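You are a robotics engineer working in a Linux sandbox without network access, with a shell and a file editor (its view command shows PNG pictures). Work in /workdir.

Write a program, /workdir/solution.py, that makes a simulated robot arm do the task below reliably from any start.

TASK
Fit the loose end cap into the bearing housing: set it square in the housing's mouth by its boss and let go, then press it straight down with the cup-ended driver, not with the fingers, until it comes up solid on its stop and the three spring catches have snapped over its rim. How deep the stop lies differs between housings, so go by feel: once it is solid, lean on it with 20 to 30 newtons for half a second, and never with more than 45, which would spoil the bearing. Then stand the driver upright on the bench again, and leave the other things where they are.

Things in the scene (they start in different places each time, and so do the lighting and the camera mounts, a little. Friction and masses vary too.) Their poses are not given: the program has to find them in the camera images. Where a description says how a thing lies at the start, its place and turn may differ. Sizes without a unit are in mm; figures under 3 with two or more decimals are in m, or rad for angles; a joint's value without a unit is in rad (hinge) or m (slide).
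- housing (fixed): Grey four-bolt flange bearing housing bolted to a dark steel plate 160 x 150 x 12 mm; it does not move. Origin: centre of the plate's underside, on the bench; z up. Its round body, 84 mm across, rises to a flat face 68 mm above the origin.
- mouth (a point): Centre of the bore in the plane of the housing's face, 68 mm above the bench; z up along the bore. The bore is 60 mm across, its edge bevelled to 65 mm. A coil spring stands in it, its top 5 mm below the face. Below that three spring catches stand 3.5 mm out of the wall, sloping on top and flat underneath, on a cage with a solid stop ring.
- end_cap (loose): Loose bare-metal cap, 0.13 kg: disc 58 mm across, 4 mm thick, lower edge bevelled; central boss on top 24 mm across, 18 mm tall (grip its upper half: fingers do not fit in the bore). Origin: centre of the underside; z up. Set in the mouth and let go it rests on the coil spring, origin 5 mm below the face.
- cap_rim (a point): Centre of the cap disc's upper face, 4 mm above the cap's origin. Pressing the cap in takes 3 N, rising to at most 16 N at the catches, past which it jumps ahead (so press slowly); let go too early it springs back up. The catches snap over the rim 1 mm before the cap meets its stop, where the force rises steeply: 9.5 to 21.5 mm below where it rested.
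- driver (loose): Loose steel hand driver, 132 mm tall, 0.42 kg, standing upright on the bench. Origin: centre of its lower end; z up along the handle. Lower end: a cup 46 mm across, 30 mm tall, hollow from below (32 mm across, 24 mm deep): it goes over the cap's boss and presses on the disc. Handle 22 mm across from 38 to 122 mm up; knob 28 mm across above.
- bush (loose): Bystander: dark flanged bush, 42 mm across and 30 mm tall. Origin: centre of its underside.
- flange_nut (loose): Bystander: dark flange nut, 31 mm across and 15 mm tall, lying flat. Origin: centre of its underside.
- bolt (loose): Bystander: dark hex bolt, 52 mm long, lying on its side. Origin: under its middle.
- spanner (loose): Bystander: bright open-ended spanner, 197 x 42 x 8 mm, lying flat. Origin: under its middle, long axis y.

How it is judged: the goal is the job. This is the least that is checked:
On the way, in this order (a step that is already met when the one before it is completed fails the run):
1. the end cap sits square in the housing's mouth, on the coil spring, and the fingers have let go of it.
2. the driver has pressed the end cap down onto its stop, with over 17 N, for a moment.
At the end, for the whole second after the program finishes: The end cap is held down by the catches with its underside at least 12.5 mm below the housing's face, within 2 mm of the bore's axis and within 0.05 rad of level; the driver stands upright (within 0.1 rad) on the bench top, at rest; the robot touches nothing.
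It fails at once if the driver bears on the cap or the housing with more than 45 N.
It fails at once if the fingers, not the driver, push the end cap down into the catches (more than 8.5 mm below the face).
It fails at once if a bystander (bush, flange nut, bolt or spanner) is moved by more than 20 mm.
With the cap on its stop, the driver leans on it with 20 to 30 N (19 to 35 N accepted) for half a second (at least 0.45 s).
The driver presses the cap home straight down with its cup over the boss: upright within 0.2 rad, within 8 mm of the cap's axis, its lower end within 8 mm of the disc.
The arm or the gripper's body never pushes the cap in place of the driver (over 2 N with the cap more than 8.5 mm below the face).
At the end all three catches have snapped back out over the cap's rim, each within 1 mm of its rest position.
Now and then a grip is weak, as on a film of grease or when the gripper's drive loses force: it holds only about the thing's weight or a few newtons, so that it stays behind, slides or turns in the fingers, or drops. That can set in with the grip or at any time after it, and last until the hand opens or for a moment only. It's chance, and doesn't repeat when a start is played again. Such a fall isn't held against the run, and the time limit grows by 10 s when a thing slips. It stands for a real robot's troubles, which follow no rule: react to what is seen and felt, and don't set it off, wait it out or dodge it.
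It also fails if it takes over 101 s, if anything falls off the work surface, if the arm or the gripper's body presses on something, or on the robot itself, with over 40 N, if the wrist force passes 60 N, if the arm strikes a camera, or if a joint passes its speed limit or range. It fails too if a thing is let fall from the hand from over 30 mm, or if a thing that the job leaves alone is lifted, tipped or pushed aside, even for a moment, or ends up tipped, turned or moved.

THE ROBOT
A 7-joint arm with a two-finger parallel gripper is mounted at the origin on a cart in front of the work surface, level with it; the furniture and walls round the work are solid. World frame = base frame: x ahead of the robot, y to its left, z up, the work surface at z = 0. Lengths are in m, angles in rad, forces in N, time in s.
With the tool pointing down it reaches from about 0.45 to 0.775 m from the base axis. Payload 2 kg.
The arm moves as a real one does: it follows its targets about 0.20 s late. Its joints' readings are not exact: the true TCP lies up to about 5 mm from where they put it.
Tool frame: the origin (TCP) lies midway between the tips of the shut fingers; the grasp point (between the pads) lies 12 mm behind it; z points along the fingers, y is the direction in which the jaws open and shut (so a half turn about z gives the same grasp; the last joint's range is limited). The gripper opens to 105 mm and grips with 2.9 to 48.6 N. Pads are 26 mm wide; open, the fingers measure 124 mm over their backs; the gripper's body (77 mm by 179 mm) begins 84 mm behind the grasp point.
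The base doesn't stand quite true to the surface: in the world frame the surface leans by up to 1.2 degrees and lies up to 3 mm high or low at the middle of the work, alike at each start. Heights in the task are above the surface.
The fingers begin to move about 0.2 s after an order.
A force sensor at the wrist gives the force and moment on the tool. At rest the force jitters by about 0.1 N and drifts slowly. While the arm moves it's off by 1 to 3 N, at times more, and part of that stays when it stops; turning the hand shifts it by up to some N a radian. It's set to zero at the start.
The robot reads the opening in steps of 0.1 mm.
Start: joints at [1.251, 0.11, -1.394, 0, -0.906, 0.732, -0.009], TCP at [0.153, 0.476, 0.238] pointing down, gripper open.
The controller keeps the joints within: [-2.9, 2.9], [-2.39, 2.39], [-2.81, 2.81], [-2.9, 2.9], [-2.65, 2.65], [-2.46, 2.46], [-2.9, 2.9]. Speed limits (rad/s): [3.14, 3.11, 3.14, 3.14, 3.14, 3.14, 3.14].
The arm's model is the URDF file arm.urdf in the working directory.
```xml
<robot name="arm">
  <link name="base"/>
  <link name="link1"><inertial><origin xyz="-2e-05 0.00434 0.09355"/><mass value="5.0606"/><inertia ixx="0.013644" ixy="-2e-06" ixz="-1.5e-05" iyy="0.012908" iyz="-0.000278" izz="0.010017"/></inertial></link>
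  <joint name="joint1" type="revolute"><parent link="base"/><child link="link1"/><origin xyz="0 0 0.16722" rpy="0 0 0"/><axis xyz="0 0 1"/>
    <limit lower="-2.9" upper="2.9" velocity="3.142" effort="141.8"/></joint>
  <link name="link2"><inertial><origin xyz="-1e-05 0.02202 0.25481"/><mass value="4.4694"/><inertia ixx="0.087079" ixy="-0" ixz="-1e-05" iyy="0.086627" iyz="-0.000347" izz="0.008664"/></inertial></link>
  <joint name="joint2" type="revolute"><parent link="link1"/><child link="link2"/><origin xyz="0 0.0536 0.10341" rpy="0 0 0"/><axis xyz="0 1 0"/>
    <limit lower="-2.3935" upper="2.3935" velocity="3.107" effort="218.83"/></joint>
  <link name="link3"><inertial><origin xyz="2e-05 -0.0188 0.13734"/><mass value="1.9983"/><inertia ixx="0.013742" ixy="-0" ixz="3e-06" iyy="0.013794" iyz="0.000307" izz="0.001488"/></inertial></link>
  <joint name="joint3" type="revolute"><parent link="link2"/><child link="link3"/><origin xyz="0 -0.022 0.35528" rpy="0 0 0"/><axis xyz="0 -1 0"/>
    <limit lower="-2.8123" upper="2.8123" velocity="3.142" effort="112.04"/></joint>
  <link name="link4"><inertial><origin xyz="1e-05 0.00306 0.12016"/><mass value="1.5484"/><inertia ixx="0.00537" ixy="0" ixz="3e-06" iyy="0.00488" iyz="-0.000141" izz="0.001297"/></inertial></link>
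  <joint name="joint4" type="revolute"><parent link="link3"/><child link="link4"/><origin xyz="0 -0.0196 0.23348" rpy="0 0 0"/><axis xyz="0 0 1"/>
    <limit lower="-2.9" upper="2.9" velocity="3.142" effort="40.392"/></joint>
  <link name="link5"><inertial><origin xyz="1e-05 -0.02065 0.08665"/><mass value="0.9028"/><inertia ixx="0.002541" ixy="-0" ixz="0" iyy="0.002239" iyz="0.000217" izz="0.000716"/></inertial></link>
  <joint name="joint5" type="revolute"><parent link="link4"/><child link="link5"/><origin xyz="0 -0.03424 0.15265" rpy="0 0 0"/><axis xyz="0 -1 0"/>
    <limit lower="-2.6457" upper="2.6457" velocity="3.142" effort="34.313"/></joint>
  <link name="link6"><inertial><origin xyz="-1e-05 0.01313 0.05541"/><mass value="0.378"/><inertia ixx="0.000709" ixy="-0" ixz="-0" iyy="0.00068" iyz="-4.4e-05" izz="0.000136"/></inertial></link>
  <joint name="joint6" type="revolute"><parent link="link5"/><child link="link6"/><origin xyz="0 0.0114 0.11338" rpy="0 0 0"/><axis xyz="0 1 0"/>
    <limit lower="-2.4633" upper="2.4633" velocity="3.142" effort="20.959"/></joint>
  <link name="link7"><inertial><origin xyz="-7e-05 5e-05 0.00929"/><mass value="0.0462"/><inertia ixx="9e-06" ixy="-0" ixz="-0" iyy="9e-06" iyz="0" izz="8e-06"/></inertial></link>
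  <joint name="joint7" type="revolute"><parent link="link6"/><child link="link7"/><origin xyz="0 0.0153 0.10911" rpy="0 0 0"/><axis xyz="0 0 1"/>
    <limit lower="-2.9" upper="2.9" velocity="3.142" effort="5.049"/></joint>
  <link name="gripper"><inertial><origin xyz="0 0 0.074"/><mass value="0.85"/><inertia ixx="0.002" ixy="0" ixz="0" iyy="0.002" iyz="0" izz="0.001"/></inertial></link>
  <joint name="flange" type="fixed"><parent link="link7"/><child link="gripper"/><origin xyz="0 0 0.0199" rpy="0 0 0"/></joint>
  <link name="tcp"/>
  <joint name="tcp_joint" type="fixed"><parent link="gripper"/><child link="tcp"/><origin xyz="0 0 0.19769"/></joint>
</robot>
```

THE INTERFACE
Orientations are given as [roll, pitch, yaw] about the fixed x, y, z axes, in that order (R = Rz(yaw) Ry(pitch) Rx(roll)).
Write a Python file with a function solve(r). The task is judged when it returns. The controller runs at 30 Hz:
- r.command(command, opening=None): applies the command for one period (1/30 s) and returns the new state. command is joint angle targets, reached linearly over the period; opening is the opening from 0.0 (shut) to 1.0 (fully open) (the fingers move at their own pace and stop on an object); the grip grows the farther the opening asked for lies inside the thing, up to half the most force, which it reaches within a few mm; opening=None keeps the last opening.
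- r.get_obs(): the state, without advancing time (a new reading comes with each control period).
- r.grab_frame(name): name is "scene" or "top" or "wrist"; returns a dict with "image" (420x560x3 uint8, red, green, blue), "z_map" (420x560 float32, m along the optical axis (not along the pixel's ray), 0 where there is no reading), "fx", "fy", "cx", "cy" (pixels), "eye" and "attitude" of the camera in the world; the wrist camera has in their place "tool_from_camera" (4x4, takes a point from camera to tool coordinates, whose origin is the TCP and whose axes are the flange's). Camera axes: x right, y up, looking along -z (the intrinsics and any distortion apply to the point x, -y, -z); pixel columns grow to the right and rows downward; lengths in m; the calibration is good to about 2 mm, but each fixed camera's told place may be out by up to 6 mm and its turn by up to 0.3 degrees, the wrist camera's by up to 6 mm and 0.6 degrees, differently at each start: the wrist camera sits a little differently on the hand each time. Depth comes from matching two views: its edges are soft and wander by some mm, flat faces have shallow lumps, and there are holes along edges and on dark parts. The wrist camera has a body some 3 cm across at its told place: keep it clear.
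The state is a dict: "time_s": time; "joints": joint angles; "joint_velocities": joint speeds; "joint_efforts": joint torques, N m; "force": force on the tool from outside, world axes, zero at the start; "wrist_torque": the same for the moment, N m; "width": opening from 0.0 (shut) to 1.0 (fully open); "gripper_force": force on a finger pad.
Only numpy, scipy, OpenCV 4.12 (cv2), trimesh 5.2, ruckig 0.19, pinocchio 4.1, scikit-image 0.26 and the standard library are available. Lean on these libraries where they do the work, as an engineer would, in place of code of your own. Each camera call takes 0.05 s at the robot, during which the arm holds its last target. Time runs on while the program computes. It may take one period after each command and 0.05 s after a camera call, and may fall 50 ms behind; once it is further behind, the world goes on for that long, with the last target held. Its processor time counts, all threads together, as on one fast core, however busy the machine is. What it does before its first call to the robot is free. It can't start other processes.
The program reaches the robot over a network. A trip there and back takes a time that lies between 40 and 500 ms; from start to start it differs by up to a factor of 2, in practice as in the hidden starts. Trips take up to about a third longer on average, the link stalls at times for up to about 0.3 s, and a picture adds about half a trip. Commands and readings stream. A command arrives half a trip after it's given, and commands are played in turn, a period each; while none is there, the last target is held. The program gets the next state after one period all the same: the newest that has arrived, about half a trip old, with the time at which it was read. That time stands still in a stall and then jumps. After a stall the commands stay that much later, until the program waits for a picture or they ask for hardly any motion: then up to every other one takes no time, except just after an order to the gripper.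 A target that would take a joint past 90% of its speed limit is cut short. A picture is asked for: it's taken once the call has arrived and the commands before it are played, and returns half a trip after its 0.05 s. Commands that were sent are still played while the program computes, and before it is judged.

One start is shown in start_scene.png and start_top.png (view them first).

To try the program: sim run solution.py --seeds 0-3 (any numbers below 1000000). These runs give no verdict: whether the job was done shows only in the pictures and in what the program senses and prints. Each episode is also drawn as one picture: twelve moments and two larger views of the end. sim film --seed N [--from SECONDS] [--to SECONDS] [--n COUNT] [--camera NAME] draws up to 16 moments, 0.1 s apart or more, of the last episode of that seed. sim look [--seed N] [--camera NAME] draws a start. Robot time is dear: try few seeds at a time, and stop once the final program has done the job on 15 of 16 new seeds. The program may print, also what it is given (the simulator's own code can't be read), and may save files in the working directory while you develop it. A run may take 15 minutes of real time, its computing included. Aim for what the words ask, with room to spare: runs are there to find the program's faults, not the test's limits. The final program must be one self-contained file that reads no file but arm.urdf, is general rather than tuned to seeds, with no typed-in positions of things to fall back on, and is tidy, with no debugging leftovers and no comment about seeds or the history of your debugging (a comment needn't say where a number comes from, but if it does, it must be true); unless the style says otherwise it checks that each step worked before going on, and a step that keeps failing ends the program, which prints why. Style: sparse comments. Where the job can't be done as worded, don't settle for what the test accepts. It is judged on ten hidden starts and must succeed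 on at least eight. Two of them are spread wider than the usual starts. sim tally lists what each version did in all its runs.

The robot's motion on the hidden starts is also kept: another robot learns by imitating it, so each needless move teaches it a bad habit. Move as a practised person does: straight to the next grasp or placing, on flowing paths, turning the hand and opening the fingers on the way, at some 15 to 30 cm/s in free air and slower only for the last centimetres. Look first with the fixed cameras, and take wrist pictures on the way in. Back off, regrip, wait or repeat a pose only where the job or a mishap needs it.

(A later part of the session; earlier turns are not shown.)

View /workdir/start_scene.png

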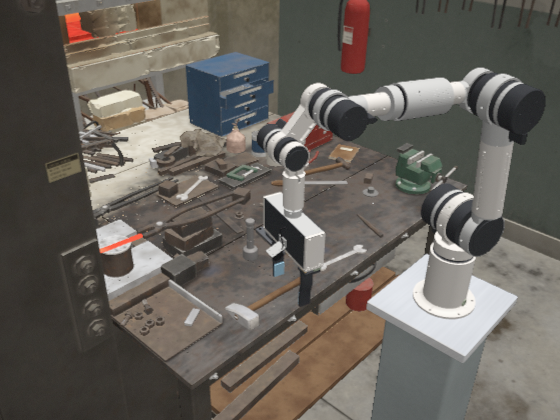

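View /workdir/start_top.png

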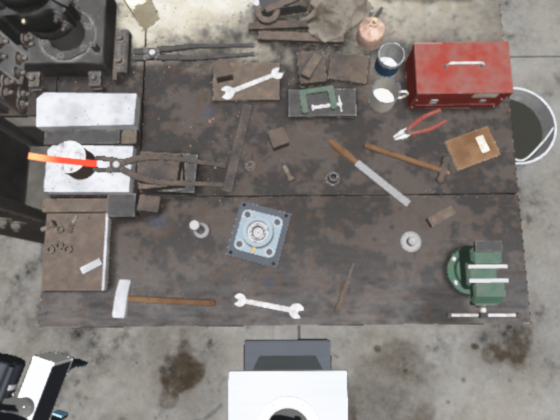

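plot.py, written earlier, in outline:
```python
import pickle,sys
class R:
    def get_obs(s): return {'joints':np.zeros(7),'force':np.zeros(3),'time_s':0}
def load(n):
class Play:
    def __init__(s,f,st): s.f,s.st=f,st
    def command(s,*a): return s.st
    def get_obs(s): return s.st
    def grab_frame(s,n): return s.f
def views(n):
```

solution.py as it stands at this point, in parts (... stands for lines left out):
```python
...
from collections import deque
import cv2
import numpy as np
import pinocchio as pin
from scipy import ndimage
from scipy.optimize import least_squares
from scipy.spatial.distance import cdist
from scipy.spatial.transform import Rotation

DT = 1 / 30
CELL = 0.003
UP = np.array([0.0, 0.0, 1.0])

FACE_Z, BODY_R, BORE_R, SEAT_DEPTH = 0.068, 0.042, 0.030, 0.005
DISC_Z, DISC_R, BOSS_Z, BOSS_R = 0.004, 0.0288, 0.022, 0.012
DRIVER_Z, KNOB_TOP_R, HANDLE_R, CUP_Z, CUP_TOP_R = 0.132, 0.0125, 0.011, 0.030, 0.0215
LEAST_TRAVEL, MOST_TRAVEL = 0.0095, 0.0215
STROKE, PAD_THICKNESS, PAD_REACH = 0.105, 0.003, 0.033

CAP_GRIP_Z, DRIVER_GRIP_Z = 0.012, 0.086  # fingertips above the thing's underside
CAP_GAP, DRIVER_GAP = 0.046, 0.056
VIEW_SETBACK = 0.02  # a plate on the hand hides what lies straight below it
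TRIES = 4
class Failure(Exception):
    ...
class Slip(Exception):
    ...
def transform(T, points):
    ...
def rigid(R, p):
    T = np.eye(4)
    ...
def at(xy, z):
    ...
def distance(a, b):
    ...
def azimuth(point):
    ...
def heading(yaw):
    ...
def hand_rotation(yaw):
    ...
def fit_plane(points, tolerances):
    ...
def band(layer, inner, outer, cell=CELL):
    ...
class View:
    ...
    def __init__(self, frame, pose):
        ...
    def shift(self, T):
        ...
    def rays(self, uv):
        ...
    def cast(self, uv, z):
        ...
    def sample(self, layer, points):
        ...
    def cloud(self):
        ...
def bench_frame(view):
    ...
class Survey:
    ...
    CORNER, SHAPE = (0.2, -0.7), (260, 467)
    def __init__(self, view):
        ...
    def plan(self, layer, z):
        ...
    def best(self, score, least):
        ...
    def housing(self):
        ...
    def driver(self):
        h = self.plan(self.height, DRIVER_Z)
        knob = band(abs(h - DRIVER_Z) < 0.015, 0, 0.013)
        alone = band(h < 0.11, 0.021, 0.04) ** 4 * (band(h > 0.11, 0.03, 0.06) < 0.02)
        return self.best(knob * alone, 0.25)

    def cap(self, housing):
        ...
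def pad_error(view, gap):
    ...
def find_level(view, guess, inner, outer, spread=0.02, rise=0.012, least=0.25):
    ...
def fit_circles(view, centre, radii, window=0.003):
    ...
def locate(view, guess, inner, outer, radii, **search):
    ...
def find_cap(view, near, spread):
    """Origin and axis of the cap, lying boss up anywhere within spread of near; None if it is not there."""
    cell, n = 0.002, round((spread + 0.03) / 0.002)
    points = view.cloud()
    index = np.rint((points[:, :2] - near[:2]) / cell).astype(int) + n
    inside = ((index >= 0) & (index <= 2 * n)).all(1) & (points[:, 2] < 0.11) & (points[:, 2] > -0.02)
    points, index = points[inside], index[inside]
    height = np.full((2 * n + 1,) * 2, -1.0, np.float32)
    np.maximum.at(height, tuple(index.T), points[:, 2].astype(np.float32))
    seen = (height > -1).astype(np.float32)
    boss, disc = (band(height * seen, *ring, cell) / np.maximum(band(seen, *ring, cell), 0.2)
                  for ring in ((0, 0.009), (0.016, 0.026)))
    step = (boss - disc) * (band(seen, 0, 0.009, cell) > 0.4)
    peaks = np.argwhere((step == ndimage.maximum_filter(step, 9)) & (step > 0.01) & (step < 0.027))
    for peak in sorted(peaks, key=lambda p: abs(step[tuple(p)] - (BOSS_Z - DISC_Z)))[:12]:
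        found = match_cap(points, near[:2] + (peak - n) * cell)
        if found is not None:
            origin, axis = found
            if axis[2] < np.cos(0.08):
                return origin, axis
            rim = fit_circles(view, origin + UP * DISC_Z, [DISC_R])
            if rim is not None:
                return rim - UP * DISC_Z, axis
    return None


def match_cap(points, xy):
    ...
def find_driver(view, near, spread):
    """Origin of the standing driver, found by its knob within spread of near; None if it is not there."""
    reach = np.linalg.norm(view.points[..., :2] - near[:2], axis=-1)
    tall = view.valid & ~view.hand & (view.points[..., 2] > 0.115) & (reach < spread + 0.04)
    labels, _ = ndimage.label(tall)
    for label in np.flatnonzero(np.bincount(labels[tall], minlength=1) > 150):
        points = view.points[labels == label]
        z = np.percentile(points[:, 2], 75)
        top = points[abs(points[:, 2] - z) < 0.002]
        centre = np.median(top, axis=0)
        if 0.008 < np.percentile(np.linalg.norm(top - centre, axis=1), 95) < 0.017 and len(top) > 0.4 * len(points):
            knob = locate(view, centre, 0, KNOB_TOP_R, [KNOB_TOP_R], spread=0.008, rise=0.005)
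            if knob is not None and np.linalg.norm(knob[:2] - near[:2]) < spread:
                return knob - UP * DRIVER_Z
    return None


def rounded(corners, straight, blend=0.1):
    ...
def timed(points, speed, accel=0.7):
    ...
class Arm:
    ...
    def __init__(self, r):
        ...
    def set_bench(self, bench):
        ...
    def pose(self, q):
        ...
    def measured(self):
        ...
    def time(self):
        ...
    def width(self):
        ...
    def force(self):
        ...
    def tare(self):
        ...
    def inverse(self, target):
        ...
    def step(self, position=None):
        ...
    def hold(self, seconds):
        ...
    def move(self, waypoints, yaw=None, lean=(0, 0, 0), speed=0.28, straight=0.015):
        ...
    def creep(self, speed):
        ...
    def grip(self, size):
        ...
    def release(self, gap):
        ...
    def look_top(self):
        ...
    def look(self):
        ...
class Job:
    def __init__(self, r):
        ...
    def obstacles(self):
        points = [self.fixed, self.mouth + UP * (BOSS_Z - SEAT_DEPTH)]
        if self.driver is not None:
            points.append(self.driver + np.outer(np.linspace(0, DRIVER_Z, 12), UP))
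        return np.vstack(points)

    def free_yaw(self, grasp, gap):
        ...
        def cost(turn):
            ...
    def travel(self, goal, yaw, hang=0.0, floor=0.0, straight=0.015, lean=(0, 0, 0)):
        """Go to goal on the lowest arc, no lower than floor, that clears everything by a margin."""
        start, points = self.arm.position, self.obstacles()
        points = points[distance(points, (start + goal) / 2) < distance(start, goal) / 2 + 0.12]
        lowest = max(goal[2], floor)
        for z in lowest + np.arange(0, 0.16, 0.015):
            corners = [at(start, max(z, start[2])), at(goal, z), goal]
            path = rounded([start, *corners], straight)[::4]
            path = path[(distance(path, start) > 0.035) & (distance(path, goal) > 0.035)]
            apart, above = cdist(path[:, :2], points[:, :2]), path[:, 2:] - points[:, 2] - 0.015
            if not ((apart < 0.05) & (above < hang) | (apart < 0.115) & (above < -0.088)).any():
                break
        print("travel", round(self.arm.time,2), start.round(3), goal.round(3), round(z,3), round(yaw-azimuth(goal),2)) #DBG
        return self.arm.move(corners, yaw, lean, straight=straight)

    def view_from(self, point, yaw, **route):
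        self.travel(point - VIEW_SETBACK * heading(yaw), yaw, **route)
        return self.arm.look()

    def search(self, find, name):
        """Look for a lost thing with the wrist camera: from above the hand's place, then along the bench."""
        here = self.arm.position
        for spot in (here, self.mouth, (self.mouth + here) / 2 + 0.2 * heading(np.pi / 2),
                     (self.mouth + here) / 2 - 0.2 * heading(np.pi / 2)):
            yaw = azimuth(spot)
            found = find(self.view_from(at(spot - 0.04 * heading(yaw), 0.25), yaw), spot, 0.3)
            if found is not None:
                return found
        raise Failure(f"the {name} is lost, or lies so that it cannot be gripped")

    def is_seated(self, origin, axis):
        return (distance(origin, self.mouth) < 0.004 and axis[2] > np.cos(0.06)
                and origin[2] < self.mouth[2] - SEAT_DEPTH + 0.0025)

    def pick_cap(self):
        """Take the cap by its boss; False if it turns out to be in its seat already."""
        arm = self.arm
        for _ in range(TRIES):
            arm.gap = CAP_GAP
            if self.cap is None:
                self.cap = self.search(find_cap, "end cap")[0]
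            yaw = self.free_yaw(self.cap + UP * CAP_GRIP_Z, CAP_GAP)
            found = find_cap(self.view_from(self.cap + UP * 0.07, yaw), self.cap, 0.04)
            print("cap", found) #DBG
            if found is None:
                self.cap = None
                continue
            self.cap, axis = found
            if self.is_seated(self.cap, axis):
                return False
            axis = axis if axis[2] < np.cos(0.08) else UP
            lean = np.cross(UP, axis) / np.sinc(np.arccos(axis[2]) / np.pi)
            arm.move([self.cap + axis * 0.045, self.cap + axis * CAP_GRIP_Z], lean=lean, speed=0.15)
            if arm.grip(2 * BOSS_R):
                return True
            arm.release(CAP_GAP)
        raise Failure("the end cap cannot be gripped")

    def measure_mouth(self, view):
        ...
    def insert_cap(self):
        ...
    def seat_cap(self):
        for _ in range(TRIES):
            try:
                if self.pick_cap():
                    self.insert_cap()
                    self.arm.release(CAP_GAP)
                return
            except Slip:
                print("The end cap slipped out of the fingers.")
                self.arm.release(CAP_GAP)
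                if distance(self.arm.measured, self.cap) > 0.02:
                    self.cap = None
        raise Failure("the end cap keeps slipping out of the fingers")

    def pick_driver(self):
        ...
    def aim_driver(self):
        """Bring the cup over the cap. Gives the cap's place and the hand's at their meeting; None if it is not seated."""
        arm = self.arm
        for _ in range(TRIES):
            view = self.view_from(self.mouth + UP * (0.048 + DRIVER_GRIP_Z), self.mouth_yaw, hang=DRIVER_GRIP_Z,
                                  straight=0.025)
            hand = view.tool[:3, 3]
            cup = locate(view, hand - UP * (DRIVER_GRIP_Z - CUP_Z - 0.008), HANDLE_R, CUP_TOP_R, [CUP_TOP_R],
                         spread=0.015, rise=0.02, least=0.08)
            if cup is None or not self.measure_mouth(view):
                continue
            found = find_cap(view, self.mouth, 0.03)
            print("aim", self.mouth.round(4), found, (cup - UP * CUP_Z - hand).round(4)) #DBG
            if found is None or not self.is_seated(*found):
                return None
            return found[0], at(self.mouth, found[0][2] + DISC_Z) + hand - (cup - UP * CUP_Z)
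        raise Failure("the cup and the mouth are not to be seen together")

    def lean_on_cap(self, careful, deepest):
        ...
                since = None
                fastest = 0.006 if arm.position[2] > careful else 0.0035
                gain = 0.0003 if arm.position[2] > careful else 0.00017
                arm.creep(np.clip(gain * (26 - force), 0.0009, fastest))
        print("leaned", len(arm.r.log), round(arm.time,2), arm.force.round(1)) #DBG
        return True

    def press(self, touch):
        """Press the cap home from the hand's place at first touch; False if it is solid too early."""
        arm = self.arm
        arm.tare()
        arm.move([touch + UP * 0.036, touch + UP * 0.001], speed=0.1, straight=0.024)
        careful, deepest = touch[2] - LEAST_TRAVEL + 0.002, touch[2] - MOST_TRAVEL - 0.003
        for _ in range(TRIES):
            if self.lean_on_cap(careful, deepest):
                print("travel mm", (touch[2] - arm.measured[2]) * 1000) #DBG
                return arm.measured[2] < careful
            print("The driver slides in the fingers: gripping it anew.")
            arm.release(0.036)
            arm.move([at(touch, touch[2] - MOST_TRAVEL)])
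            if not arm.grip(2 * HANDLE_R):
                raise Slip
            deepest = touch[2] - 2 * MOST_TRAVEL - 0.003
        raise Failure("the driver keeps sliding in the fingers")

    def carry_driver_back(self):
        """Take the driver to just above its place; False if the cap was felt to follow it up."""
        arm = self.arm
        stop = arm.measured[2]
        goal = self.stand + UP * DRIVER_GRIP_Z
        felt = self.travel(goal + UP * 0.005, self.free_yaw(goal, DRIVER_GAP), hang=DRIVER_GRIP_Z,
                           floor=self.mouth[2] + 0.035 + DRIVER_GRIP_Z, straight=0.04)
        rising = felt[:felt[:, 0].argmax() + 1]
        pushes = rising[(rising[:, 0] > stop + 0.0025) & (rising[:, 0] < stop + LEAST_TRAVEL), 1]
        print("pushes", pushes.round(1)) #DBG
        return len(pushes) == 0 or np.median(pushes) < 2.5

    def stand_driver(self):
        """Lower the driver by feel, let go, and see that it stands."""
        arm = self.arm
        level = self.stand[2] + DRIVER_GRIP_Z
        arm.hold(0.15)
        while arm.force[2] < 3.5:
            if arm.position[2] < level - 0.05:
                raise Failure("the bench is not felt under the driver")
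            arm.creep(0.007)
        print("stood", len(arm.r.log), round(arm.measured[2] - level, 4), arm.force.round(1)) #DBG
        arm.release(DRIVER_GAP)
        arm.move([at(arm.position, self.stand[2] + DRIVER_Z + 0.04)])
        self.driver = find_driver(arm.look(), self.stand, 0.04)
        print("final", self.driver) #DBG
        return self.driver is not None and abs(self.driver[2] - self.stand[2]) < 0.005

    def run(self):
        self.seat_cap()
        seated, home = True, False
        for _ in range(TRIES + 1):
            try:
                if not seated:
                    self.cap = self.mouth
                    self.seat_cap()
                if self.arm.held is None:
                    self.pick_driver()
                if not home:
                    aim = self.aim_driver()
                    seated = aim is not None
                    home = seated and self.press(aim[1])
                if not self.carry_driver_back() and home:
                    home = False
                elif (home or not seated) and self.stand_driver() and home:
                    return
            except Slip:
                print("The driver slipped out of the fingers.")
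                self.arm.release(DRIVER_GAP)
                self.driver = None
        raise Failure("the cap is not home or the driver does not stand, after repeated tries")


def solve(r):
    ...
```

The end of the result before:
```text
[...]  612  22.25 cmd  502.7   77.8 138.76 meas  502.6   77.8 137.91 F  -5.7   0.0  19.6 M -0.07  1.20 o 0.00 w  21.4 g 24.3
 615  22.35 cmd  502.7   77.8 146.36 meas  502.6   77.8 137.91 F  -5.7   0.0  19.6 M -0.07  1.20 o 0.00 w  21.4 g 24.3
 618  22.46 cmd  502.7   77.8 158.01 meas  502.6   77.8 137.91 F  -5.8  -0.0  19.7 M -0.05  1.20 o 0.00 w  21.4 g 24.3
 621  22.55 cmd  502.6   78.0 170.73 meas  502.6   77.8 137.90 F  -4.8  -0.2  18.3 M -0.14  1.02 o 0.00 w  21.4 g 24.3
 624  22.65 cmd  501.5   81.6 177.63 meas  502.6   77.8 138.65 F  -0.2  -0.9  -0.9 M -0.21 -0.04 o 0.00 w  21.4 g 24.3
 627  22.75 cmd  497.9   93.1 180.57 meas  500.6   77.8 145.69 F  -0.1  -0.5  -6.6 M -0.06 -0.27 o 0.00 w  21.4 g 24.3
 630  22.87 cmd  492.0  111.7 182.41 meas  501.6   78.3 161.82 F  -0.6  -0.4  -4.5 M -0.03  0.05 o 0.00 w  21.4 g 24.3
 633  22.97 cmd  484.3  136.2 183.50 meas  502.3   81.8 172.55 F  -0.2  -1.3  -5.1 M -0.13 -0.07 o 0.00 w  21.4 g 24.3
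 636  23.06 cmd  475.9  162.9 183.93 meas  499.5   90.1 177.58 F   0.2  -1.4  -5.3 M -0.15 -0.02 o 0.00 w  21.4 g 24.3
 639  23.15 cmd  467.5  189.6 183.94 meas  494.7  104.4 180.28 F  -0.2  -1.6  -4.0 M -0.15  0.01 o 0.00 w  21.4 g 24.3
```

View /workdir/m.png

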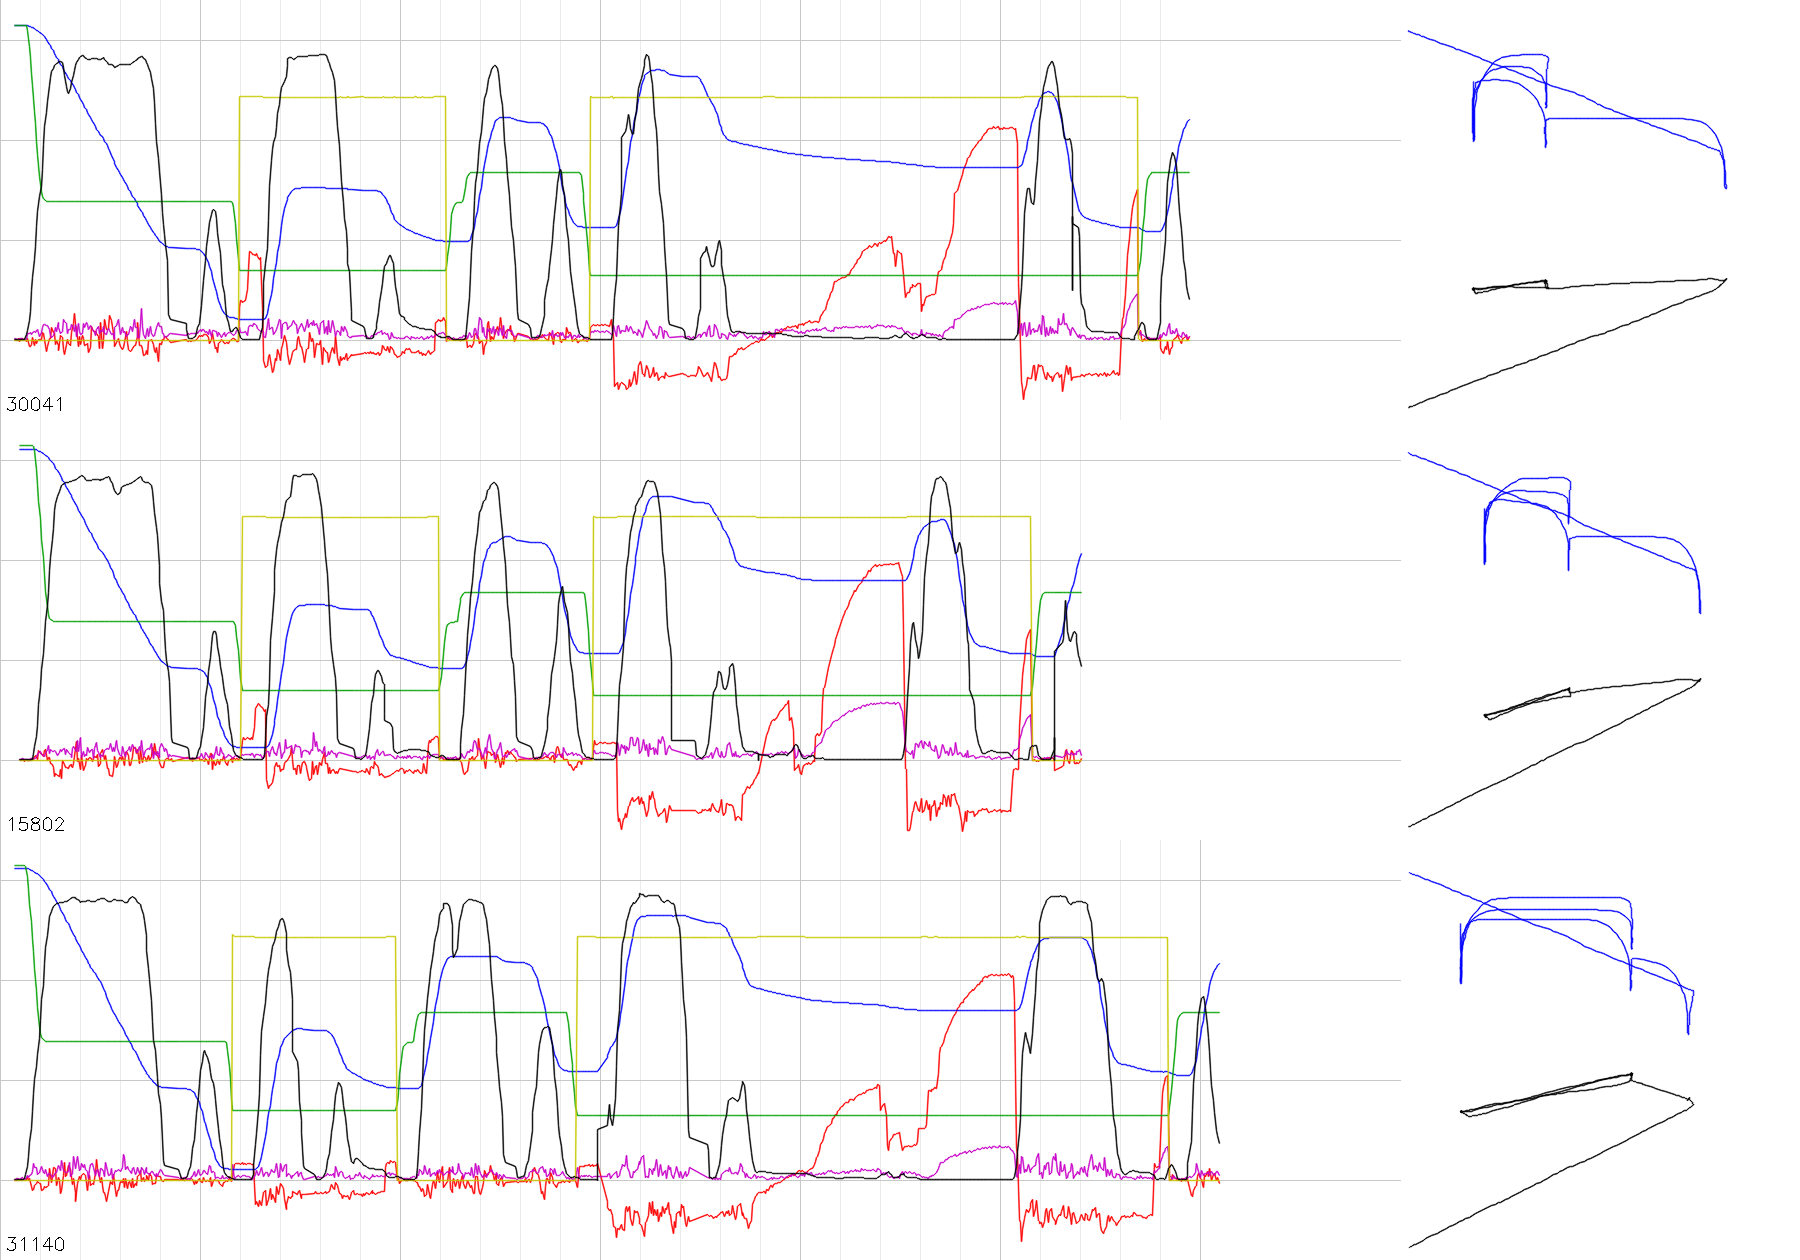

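```bash
cd /workdir; python - <<'E'
s=open('solution.py').read()
def rep(a,b,n=1):
    global s
    assert s.count(a)>=1,a
    s=s.replace(a,b)
rep("DRIVER_Z, KNOB_TOP_R, HANDLE_R, CUP_Z, CUP_TOP_R = 0.132, 0.0125, 0.011, 0.030, 0.0215","DRIVER_Z, KNOB_TOP_R, HANDLE_R = 0.132, 0.0125, 0.011\nSHOULDER_Z, SHOULDER_R = 0.0325, 0.0215  # the flat on top of the cup")
s=s.replace('CUP_Z','SHOULDER_Z').replace('CUP_TOP_R','SHOULDER_R')
rep("(band(h > 0.11, 0.03, 0.06) < 0.02)","band(h < 0.11, 0.03, 0.06) ** 6")
rep('''            if knob is not None and np.linalg.norm(knob[:2] - near[:2]) < spread:
                return knob - UP * DRIVER_Z
''','''            if knob is None or distance(knob, near) > spread:
                continue
            origin = knob - UP * DRIVER_Z
            if find_level(view, origin + UP * SHOULDER_Z, HANDLE_R, SHOULDER_R, 0.01, 0.005, 0.15) is not None:
                return origin
''')
rep('''            if axis[2] < np.cos(0.08):
                return origin, axis
            rim = fit_circles(view, origin + UP * DISC_Z, [DISC_R])
            if rim is not None:
                return rim - UP * DISC_Z, axis
''','''            rim = fit_circles(view, origin + UP * DISC_Z, [DISC_R]) if axis[2] > np.cos(0.08) else None
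            return origin if rim is None else rim - UP * DISC_Z, axis
''')
rep('''        points = [self.fixed, self.mouth + UP * (BOSS_Z - SEAT_DEPTH)]
''','''        points = [self.fixed]
        if self.cap is not None:
            points.append(self.cap + UP * BOSS_Z)
''')
rep("points[:, 2] - 0.015","points[:, 2] - 0.022")
rep("(apart < 0.05) & (above < hang) | (apart < 0.115)","(apart < 0.062) & (above < hang) | (apart < 0.12)")
a=s.index('    def search(self');b=s.index('    def is_seated')
s=s[:a]+'''    def search(self, find, name):
        """Look for a lost thing with the wrist camera: from where the hand is, from higher up, then all round."""
        here, side = self.arm.position, 0.25 * heading(np.pi / 2)
        found = find(self.arm.look(), here, 0.25)
        for spot in (here, self.mouth, self.mouth + side, self.mouth - side):
            if found is None:
                yaw = azimuth(spot)
                found = find(self.view_from(at(spot - 0.04 * heading(yaw), 0.24), yaw, straight=0.04), spot, 0.3)
        if found is None:
            raise Failure(f"the {name} is lost, or lies so that it cannot be gripped")
        return found

'''+s[b:]
rep('''            if arm.grip(2 * BOSS_R):
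''','''            if arm.grip(2 * BOSS_R):
                self.cap = None
''')
rep('''                    self.arm.release(CAP_GAP)
                return
''','''                    self.arm.release(CAP_GAP)
                    self.cap = self.mouth - UP * SEAT_DEPTH
                return
''')
rep('''                if distance(self.arm.measured, self.cap) > 0.02:
                    self.cap = None
''','')
rep('''        """Bring the cup over the cap. Gives the cap's place and the hand's at their meeting; None if it is not seated."""''','''        """Bring the cup over the mouth. Gives the hand's offset from the cup; None if the cap is not seated."""''')
rep('''            return found[0], at(self.mouth, found[0][2] + DISC_Z) + hand - (cup - UP * SHOULDER_Z)''','''            self.cap = at(self.mouth, found[0][2])
            return hand - (cup - UP * SHOULDER_Z)''')
a=s.index('    def press(self');b=s.index('    def carry_driver_back')
s=s[:a]+'''    def press(self, offset):
        """Press the cap onto its stop; False if it comes up solid too early."""
        arm = self.arm
        rest = self.mouth + UP * (DISC_Z - SEAT_DEPTH) + offset
        arm.tare()
        arm.move([rest + UP * 0.036, self.cap + UP * (DISC_Z + 0.003) + offset], speed=0.1, straight=0.022)
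        careful, deepest = rest[2] - LEAST_TRAVEL + 0.002, rest[2] - MOST_TRAVEL - 0.003
        for _ in range(TRIES):
            if self.lean_on_cap(careful, deepest):
                print("travel mm", (rest[2] - arm.measured[2]) * 1000) #DBG
                return arm.measured[2] < careful
            print("The driver slides in the fingers: gripping it anew.")
            arm.release(0.036)
            arm.move([rest - UP * MOST_TRAVEL])
            if not arm.grip(2 * HANDLE_R):
                raise Slip
            careful, deepest = rest[2], rest[2] - 2 * MOST_TRAVEL - 0.003
        raise Failure("the driver keeps sliding in the fingers")

'''+s[b:]
rep('''            arm.creep(0.007)
''','''            arm.creep(0.0025 if abs(arm.position[2] - level + 0.0015) < 0.002 else 0.007)
''')
rep("goal + UP * 0.005, self","goal + UP * 0.004, self")
a=s.index('    def run(self');b=s.index('\n\ndef solve')
s=s[:a]+'''    def drive_cap(self):
        """Press the cap home and put the driver back; False if the cap must first be seated again."""
        home = False
        for _ in range(TRIES + 1):
            try:
                if self.arm.held is None:
                    self.pick_driver()
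                if not home:
                    offset = self.aim_driver()
                    if offset is None:
                        print("The end cap does not sit square in the mouth.")
                        self.carry_driver_back()
                        self.stand_driver()
                        return False
                    if not self.press(offset):
                        print("The end cap came up solid too early.")
                        continue
                    home = True
                if not self.carry_driver_back():
                    print("The end cap sprang back up.")
                    home = False
                elif self.stand_driver():
                    return True
            except Slip:
                print("The driver slipped out of the fingers.")
                self.arm.release(DRIVER_GAP)
                self.driver = None
        raise Failure("the driver cannot be stood up again" if home else "the end cap cannot be pressed home")

    def run(self):
        for _ in range(TRIES):
            self.seat_cap()
            if self.drive_cap():
                return
        raise Failure("the end cap does not stay square in the mouth")
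'''+s[b:]
open('solution.py','w').write(s)
E
cat > t7.py <<'E'
from plot import *
import glob,io,contextlib
np.set_printoptions(precision=3,suppress=True)
for fn in sorted(glob.glob('data/r_*.pkl')):
    n=fn[7:-4]
    with contextlib.redirect_stdout(io.StringIO()):
        V=views(n);out=[]
        for v in V[1:]:
            if not hasattr(v,'tool'): continue
            c=find_cap(v,v.tool[:3,3],.3);d=find_driver(v,v.tool[:3,3],.3);out.append(('C%s'%c[0] if c else '')+('D%s'%d if d is not None else ''))
    s=Survey(V[0]);sc=[]
    def best(score,least):
        score=ndimage.gaussian_filter(score,1.)*s.reachable;c=np.unravel_index(score.argmax(),s.SHAPE);p=s.xy[c]
        o=np.where(np.linalg.norm(s.xy-p,axis=-1)>.04,score,0);sc.append('%.2f/%.2f%s'%(score.max(),o.max(),s.xy[np.unravel_index(o.argmax(),s.SHAPE)]));return at(p,0)
    s.best=best;h=s.housing();s.driver();s.cap(h)
    print(n,sc,'\n    ',out)
E
python t7.py; cat solution.py rec.py > dev.py; sim run dev.py --seeds 10-17 | grep -v -e circ -e '  travel [0-9]' -e drawn -e mount
```

```text
12759 ['0.80/0.16[ 0.431 -0.025]', '0.65/0.36[0.635 0.185]', '1.14/0.29[0.371 0.458]'] 
     ['C[ 0.4    0.266 -0.001]', '', 'D[ 0.489 -0.36  -0.003]', 'C[ 0.491 -0.     0.061]', 'D[ 0.489 -0.359 -0.002]']
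15802 ['0.84/0.18[0.449 0.077]', '0.59/0.25[0.641 0.179]', '0.57/0.22[0.329 0.47 ]'] 
     ['C[ 0.527 -0.25  -0.003]', '', 'C[0.504 0.078 0.06 ]D[ 0.436  0.289 -0.005]', 'C[0.503 0.076 0.059]', 'C[0.502 0.076 0.052]D[ 0.435  0.289 -0.003]']
30041 ['0.73/0.15[0.41  0.122]', '0.64/0.22[0.635 0.188]', '0.66/0.31[0.371 0.464]'] 
     ['C[ 0.477 -0.315  0.003]', '', 'C[0.475 0.134 0.064]D[0.453 0.316 0.   ]', 'C[0.476 0.136 0.063]', 'C[0.475 0.133 0.045]D[0.453 0.316 0.   ]']
31140 ['0.84/0.17[ 0.617 -0.139]', '0.65/0.21[0.635 0.206]', '0.89/0.26[0.323 0.461]'] 
     ['C[ 0.528 -0.221 -0.004]', '', 'D[ 0.496  0.348 -0.003]', 'C[ 0.59  -0.078  0.058]', 'D[ 0.495  0.347 -0.002]']
31986 ['0.81/0.16[0.563 0.038]', '0.59/0.25[0.632 0.185]', '1.15/0.30[0.374 0.464]'] 
     ['C[ 0.537 -0.264  0.004]', 'C[ 0.537 -0.264  0.005]', '', '', 'D[0.52  0.317 0.004]', 'D[0.52  0.317 0.004]']
4821 ['0.79/0.17[ 0.551 -0.019]', '0.50/0.20[0.635 0.206]', '1.35/0.33[0.377 0.458]'] 
     ['C[ 0.504  0.208 -0.005]', 'C[ 0.504  0.208 -0.005]', '', '', 'D[ 0.478 -0.23  -0.005]', 'D[ 0.477 -0.231 -0.004]']
seed 10: ran (73.23 s, 0.84 s of it while the program computed)
  peaks (forces smoothed over 0.04 s; joint_speed as a share of its limit): {'wrist_N': 20.96, 'joint_speed': 0.32}
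  printed:
    top [0.599 0.056 0.   ] [ 0.377 -0.283  0.   ] [0.431 0.149 0.   ]
    cap (array([ 0.37413102, -0.28108723,  0.00211911]), array([ 0.00361646, -0.00185297,  0.99999174]))
    grip 0.023174272675413575 24.30204726755619 [ 0.4 -0.1  1.7]
    The end cap slipped out of the fingers.
    cap (array([ 0.37210755, -0.27923384,  0.00193356]), array([ 0.00621389, -0.00345773,  0.99997472]))
    grip 0.023174272675413575 24.30270054610446 [-0.2  0.1  2.7]
    mouth [0.5978 0.0546 0.0688] off [-0.0007  0.0001 -0.0119]
    seated 408 [ 0.0001  0.0005 -0.0035] [-0.2 -0.4 -0.5]
    driver [ 0.42704869  0.14758661 -0.00051644]
    grip 0.021571021106674273 24.253920167684555 [-0.1 -1.   1.8]
    aim [0.5973 0.0545 0.068 ] (array([0.60144515, 0.05440393, 0.06373138]), array([-0.0093604 , -0.00840595,  0.99992086])) [ 0.0007 -0.0004 -0.0856]
    The end cap does not sit square in the mouth.
    pushes []
    stood 671 0.0002 [-2.3 -0.2  4.5]
    final [0.42690672 0.14879117 0.00047562]
    cap (array([0.59873892, 0.05588199, 0.06408491]), array([0.00817044, 0.00357059, 0.99996025]))
    driver [ 4.26258362e-01  1.48401215e-01 -3.80502705e-04]
    grip 0.021571021106674273 24.402572102844715 [-0.7  0.6  0.5]
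    aim [0.5977 0.0543 0.0678] (array([0.60175381, 0.05408422, 0.0634804 ]), array([-1.97727881e-04, -3.74134470e-03,  9.99992982e-01])) [ 0.001  -0.0005 -0.0857]
    The end cap does not sit square in the mouth.
    pushes []
    stood 1011 0.0002 [-1.6 -1.3  3.9]
    final [4.26927684e-01 1.49737000e-01 2.64281188e-04]
    cap (array([0.59870362, 0.05611293, 0.06394849]), array([ 8.76983412e-03, -2.14384866e-04,  9.99961521e-01]))
    driver [ 4.26692505e-01  1.49277627e-01 -3.88645077e-04]
    grip 0.021425270964061608 24.1710252687335 [-0.3 -0.7  1.2]
    aim [0.5973 0.0542 0.0681] (array([0.60129754, 0.05314897, 0.06373668]), array([-0.00715552, -0.00347277,  0.99996837])) [ 0.0004 -0.0005 -0.0857]
    The end cap does not sit square in the mouth.
    pushes []
    stood 1331 0.0031 [-1.  -0.6  3.5]
    final [4.30555218e-01 1.51856174e-01 9.12632497e-05]
    cap (array([0.59893541, 0.05558853, 0.06359992]), array([0.00621114, 0.00221536, 0.99997826]))
    driver [ 4.30122851e-01  1.52488789e-01 -3.76842822e-04]
    grip 0.021571021106674273 24.2518375441432 [-0.  -1.4  1.9]
    aim [0.5973 0.0546 0.0682] (array([0.59704768, 0.0558475 , 0.0638074 ]), array([-0.00428452,  0.00825855,  0.99995672])) [ 0.0002 -0.0005 -0.0857]
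    leaned 1830 66.62 [-3.7 -0.6 24.5]
    travel mm 17.17634830680992
    pushes [-2.3 -2.1]
    stood 1929 0.0001 [-0.8  0.1  4.3]
    final [4.29847811e-01 1.53705513e-01 1.90088648e-04]
    The end cap is home and the driver stands on the bench.
    saved data/r_18724.pkl
seed 11: ran (28.57 s, 0.38 s of it while the program computed)
  peaks (forces smoothed over 0.04 s; joint_speed as a share of its limit): {'wrist_N': 20.88, 'joint_speed': 0.2}
  printed:
    top [ 0.521 -0.043  0.   ] [0.395 0.188 0.   ] [ 0.389 -0.367  0.   ]
    cap (array([ 0.39897153,  0.18462432, -0.00072083]), array([0.00337455, 0.01424008, 0.99989291]))
    grip 0.023174272675413575 24.301284041139297 [-0.3  0.3  1.9]
    mouth [ 0.5253 -0.0423  0.0675] off [ 0.0003 -0.0008 -0.0119]
    seated 231 [ 0.0001 -0.     -0.0038] [ 0.2 -0.1  0.4]
    driver [ 0.39502993 -0.36280915 -0.0008065 ]
    grip 0.021425270964061608 24.307807087898254 [-0.1 -0.   3. ]
    aim [ 0.5242 -0.0418  0.0669] (array([ 0.52449688, -0.04277315,  0.062616  ]), array([0.00601692, 0.00910434, 0.99994045])) [ 0.     -0.001  -0.0857]
    leaned 613 21.64 [-4.2  1.2 24.4]
    travel mm 10.147178157343479
    pushes [-0.1 -2. ]
    stood 726 0.0004 [-0.5  0.2  3.7]
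    final [ 3.94995687e-01 -3.62846633e-01 -7.08736868e-05]
    The end cap is home and the driver stands on the bench.
    saved data/r_7608.pkl
seed 12: ran (29.56 s, 0.41 s of it while the program computed)
  peaks (forces smoothed over 0.04 s; joint_speed as a share of its limit): {'wrist_N': 20.17, 'joint_speed': 0.29}
  printed:
    top [0.569 0.065 0.   ] [ 0.458 -0.307  0.   ] [0.53  0.299 0.   ]
    cap (array([ 0.45586058, -0.30950748,  0.0042464 ]), array([ 0.00651245, -0.00252706,  0.9999756 ]))
    grip 0.023174272675413575 24.30280336062424 [-0.4  0.3  2.9]
    mouth [0.5643 0.0632 0.0708] off [-0.001  -0.0001 -0.0123]
    seated 285 [ 0.      0.0005 -0.0037] [ 0.1 -0.2 -0.3]
    driver [0.52648056 0.29788756 0.0022321 ]
    grip 0.021571021106674273 24.290439449250698 [-0.3 -0.   2.9]
    aim [0.5633 0.0629 0.07  ] (array([0.5643027 , 0.06143378, 0.06563735]), array([0.01281611, 0.00266702, 0.99991431])) [-0.0002 -0.0005 -0.0864]
    leaned 650 22.96 [-4.5 -1.8 24.4]
    travel mm 11.439993293249822
    pushes [-1.9 -2.4]
    stood 752 0.0004 [-0.8  0.3  4.3]
    final [0.52554335 0.29845696 0.00250042]
    The end cap is home and the driver stands on the bench.
    saved data/r_11280.pkl
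seed 13: ran (43.33 s, 0.59 s of it while the program computed)
  peaks (forces smoothed over 0.04 s; joint_speed as a share of its limit): {'wrist_N': 20.53, 'joint_speed': 0.28}
  printed:
    top [0.605 0.035 0.   ] [ 0.467 -0.319  0.   ] [0.44  0.215 0.   ]
    cap (array([ 0.45580608, -0.32193606, -0.00633361]), array([0.0144518 , 0.00623253, 0.99987614]))
    grip 0.02302852253280091 24.304327215068042 [0.1 0.2 2. ]
    mouth [0.5959 0.0338 0.0601] off [-0.0001 -0.0009 -0.0127]
    seated 289 [ 0.0001 -0.     -0.0035] [ 0.  -0.4  0.4]
    driver [ 0.42731466  0.21339732 -0.00789659]
    grip 0.021571021106674273 24.298053681850433 [ 0.  -1.2  3.3]
    aim [0.5954 0.0318 0.0593] None [-0.0001 -0.0011 -0.0863]
    The end cap does not sit square in the mouth.
    pushes []
    stood 571 0.0004 [-1.4 -1.4  4. ]
    final [ 0.42733637  0.21294183 -0.00666847]
    cap (array([0.59465263, 0.03312238, 0.05471141]), array([0.00608081, 0.00608426, 0.999963  ]))
    driver [ 0.42755813  0.21297166 -0.00771024]
    grip 0.021571021106674273 24.305415451526642 [-0.5 -0.1  3.3]
    aim [0.595  0.0323 0.0592] (array([0.59451193, 0.03318086, 0.05501941]), array([-4.13725716e-04,  1.25188063e-02,  9.99921551e-01])) [-0.0007 -0.0007 -0.0864]
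    leaned 1019 36.61 [-4.7  0.4 24.5]
    travel mm 10.639144299239039
    pushes [-1.2 -2.1]
    stood 1123 0.0004 [-1.3  0.3  3.9]
    final [ 0.42703107  0.21308124 -0.00692469]
    The end cap is home and the driver stands on the bench.
    saved data/r_31269.pkl
seed 14: ran (28.09 s, 0.4 s of it while the program computed)
  peaks (forces smoothed over 0.04 s; joint_speed as a share of its limit): {'wrist_N': 19.78, 'joint_speed': 0.18}
  printed:
    top [0.503 0.032 0.   ] [0.542 0.197 0.   ] [ 0.521 -0.328  0.   ]
    cap (array([0.53852886, 0.18754577, 0.0022717 ]), array([ 0.00727404, -0.00369634,  0.99996671]))
    grip 0.023174272675413575 24.30013760458678 [-0.3 -0.1  2.5]
    mouth [0.5012 0.0267 0.0699] off [-0.0008  0.0005 -0.0125]
    seated 226 [ 0.     -0.0001 -0.0038] [0.2 0.2 0.2]
    driver [ 0.52011308 -0.33059428  0.00198511]
    grip 0.021571021106674273 24.291922375559807 [-0.3 -0.1  3.3]
    aim [0.5006 0.0272 0.0692] (array([0.50178713, 0.02688773, 0.0648873 ]), array([ 0.00344151, -0.00923012,  0.99995148])) [ 0.0002  0.0013 -0.0865]
    leaned 595 21.12 [-4.1  0.3 24.4]
    travel mm 9.385090389316119
    pushes [-2. -2.]
    stood 709 0.0005 [-0.3  0.2  3.9]
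    final [ 0.51995099 -0.32984132  0.00220334]
    The end cap is home and the driver stands on the bench.
    saved data/r_6436.pkl
seed 15: ran (31.67 s, 0.33 s of it while the program computed)
  peaks (forces smoothed over 0.04 s; joint_speed as a share of its limit): {'wrist_N': 20.5, 'joint_speed': 0.2}
  printed:
    top [0.509 0.032 0.   ] [0.419 0.164 0.   ] [ 0.431 -0.331  0.   ]
    cap (array([ 0.41261211,  0.15978685, -0.00602556]), array([0.0184756 , 0.00479348, 0.99981782]))
    grip 0.023174272675413575 24.301933273673058 [-0.4 -0.1  2.5]
    mouth [0.5056 0.032  0.0622] off [ 0.0002  0.0005 -0.0118]
    seated 227 [ 0.0001 -0.0004 -0.0036] [-0.2  0.1 -0.2]
    driver [ 0.42639718 -0.33299287 -0.00487211]
    grip 0.021571021106674273 24.30134754627943 [-0.6 -0.6  2.7]
    aim [0.5044 0.0331 0.0617] (array([0.5043252 , 0.03229177, 0.05753049]), array([0.00671273, 0.0057615 , 0.99996087])) [-0.0007  0.0002 -0.0863]
    leaned 693 24.54 [-4.3  0.9 25. ]
    travel mm 18.678552742663502
    pushes [-1.2 -2.4]
    stood 810 0.0005 [-0.7  0.2  4.3]
    final [ 0.42635702 -0.33211198 -0.00413738]
    The end cap is home and the driver stands on the bench.
    saved data/r_10465.pkl
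seed 16: ran (30.12 s, 0.34 s of it while the program computed)
  peaks (forces smoothed over 0.04 s; joint_speed as a share of its limit): {'wrist_N': 19.11, 'joint_speed': 0.24}
  printed:
    top [0.539 0.056 0.   ] [ 0.518 -0.148  0.   ] [0.401 0.209 0.   ]
    cap (array([ 0.51724518, -0.14043642,  0.00113458]), array([ 1.21247532e-02, -7.24444824e-05,  9.99926490e-01]))
    grip 0.023174272675413575 24.300696155405603 [-0.7 -0.4  2.4]
    mouth [0.5405 0.0604 0.0689] off [-0.001  -0.0004 -0.0123]
    seated 263 [ 0.      0.     -0.0038] [0.1 0.4 0.1]
    driver [0.40258301 0.20935938 0.0017401 ]
    grip 0.021425270964061608 24.30544462054968 [-0.1  0.7  2.9]
    aim [0.54   0.0594 0.0684] (array([0.54054536, 0.05969395, 0.0641438 ]), array([-1.10215545e-03, -9.18798451e-04,  9.99998971e-01])) [ 0.     -0.0005 -0.0863]
    leaned 663 23.57 [-4.6 -0.1 23.3]
    travel mm 15.816928782861867
    pushes [-0.7 -1.4 -0.9]
    stood 761 0.0004 [-0.8 -0.1  3.9]
    final [0.40262885 0.20908609 0.00259604]
    The end cap is home and the driver stands on the bench.
    saved data/r_2345.pkl
seed 17: ran (31.96 s, 0.35 s of it while the program computed)
  peaks (forces smoothed over 0.04 s; joint_speed as a share of its limit): {'wrist_N': 20.0, 'joint_speed': 0.18}
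  printed:
    top [0.563 0.02  0.   ] [0.479 0.269 0.   ] [ 0.383 -0.364  0.   ]
    cap (array([ 0.48075792,  0.26168909, -0.0057227 ]), array([-9.06718706e-04,  7.18527370e-03,  9.99973775e-01]))
    grip 0.02302852253280091 24.30130979977548 [-0.1 -0.2  2.3]
    mouth [0.5668 0.018  0.0622] off [-0.0008 -0.0004 -0.0128]
    seated 233 [ 0.0001  0.0001 -0.0042] [-0.5  0.4 -0.2]
    driver [ 0.38547467 -0.36645431 -0.00536573]
    grip 0.021571021106674273 24.306292310357094 [-0.4  0.2  2.7]
    aim [0.5661 0.0185 0.0614] (array([0.5666776 , 0.01728375, 0.05740865]), array([ 0.01236442, -0.01289941,  0.99984035])) [-0.0002 -0.0012 -0.0876]
    leaned 717 25.21 [-3.9 -0.1 25. ]
    travel mm 18.19113929625693
    pushes [-2.1 -2.2 -1.3]
    stood 822 0.0029 [-0.2 -0.1  5.4]
    final [ 0.38505083 -0.36636793 -0.00417266]
    The end cap is home and the driver stands on the bench.
    saved data/r_27398.pkl
8 run
```

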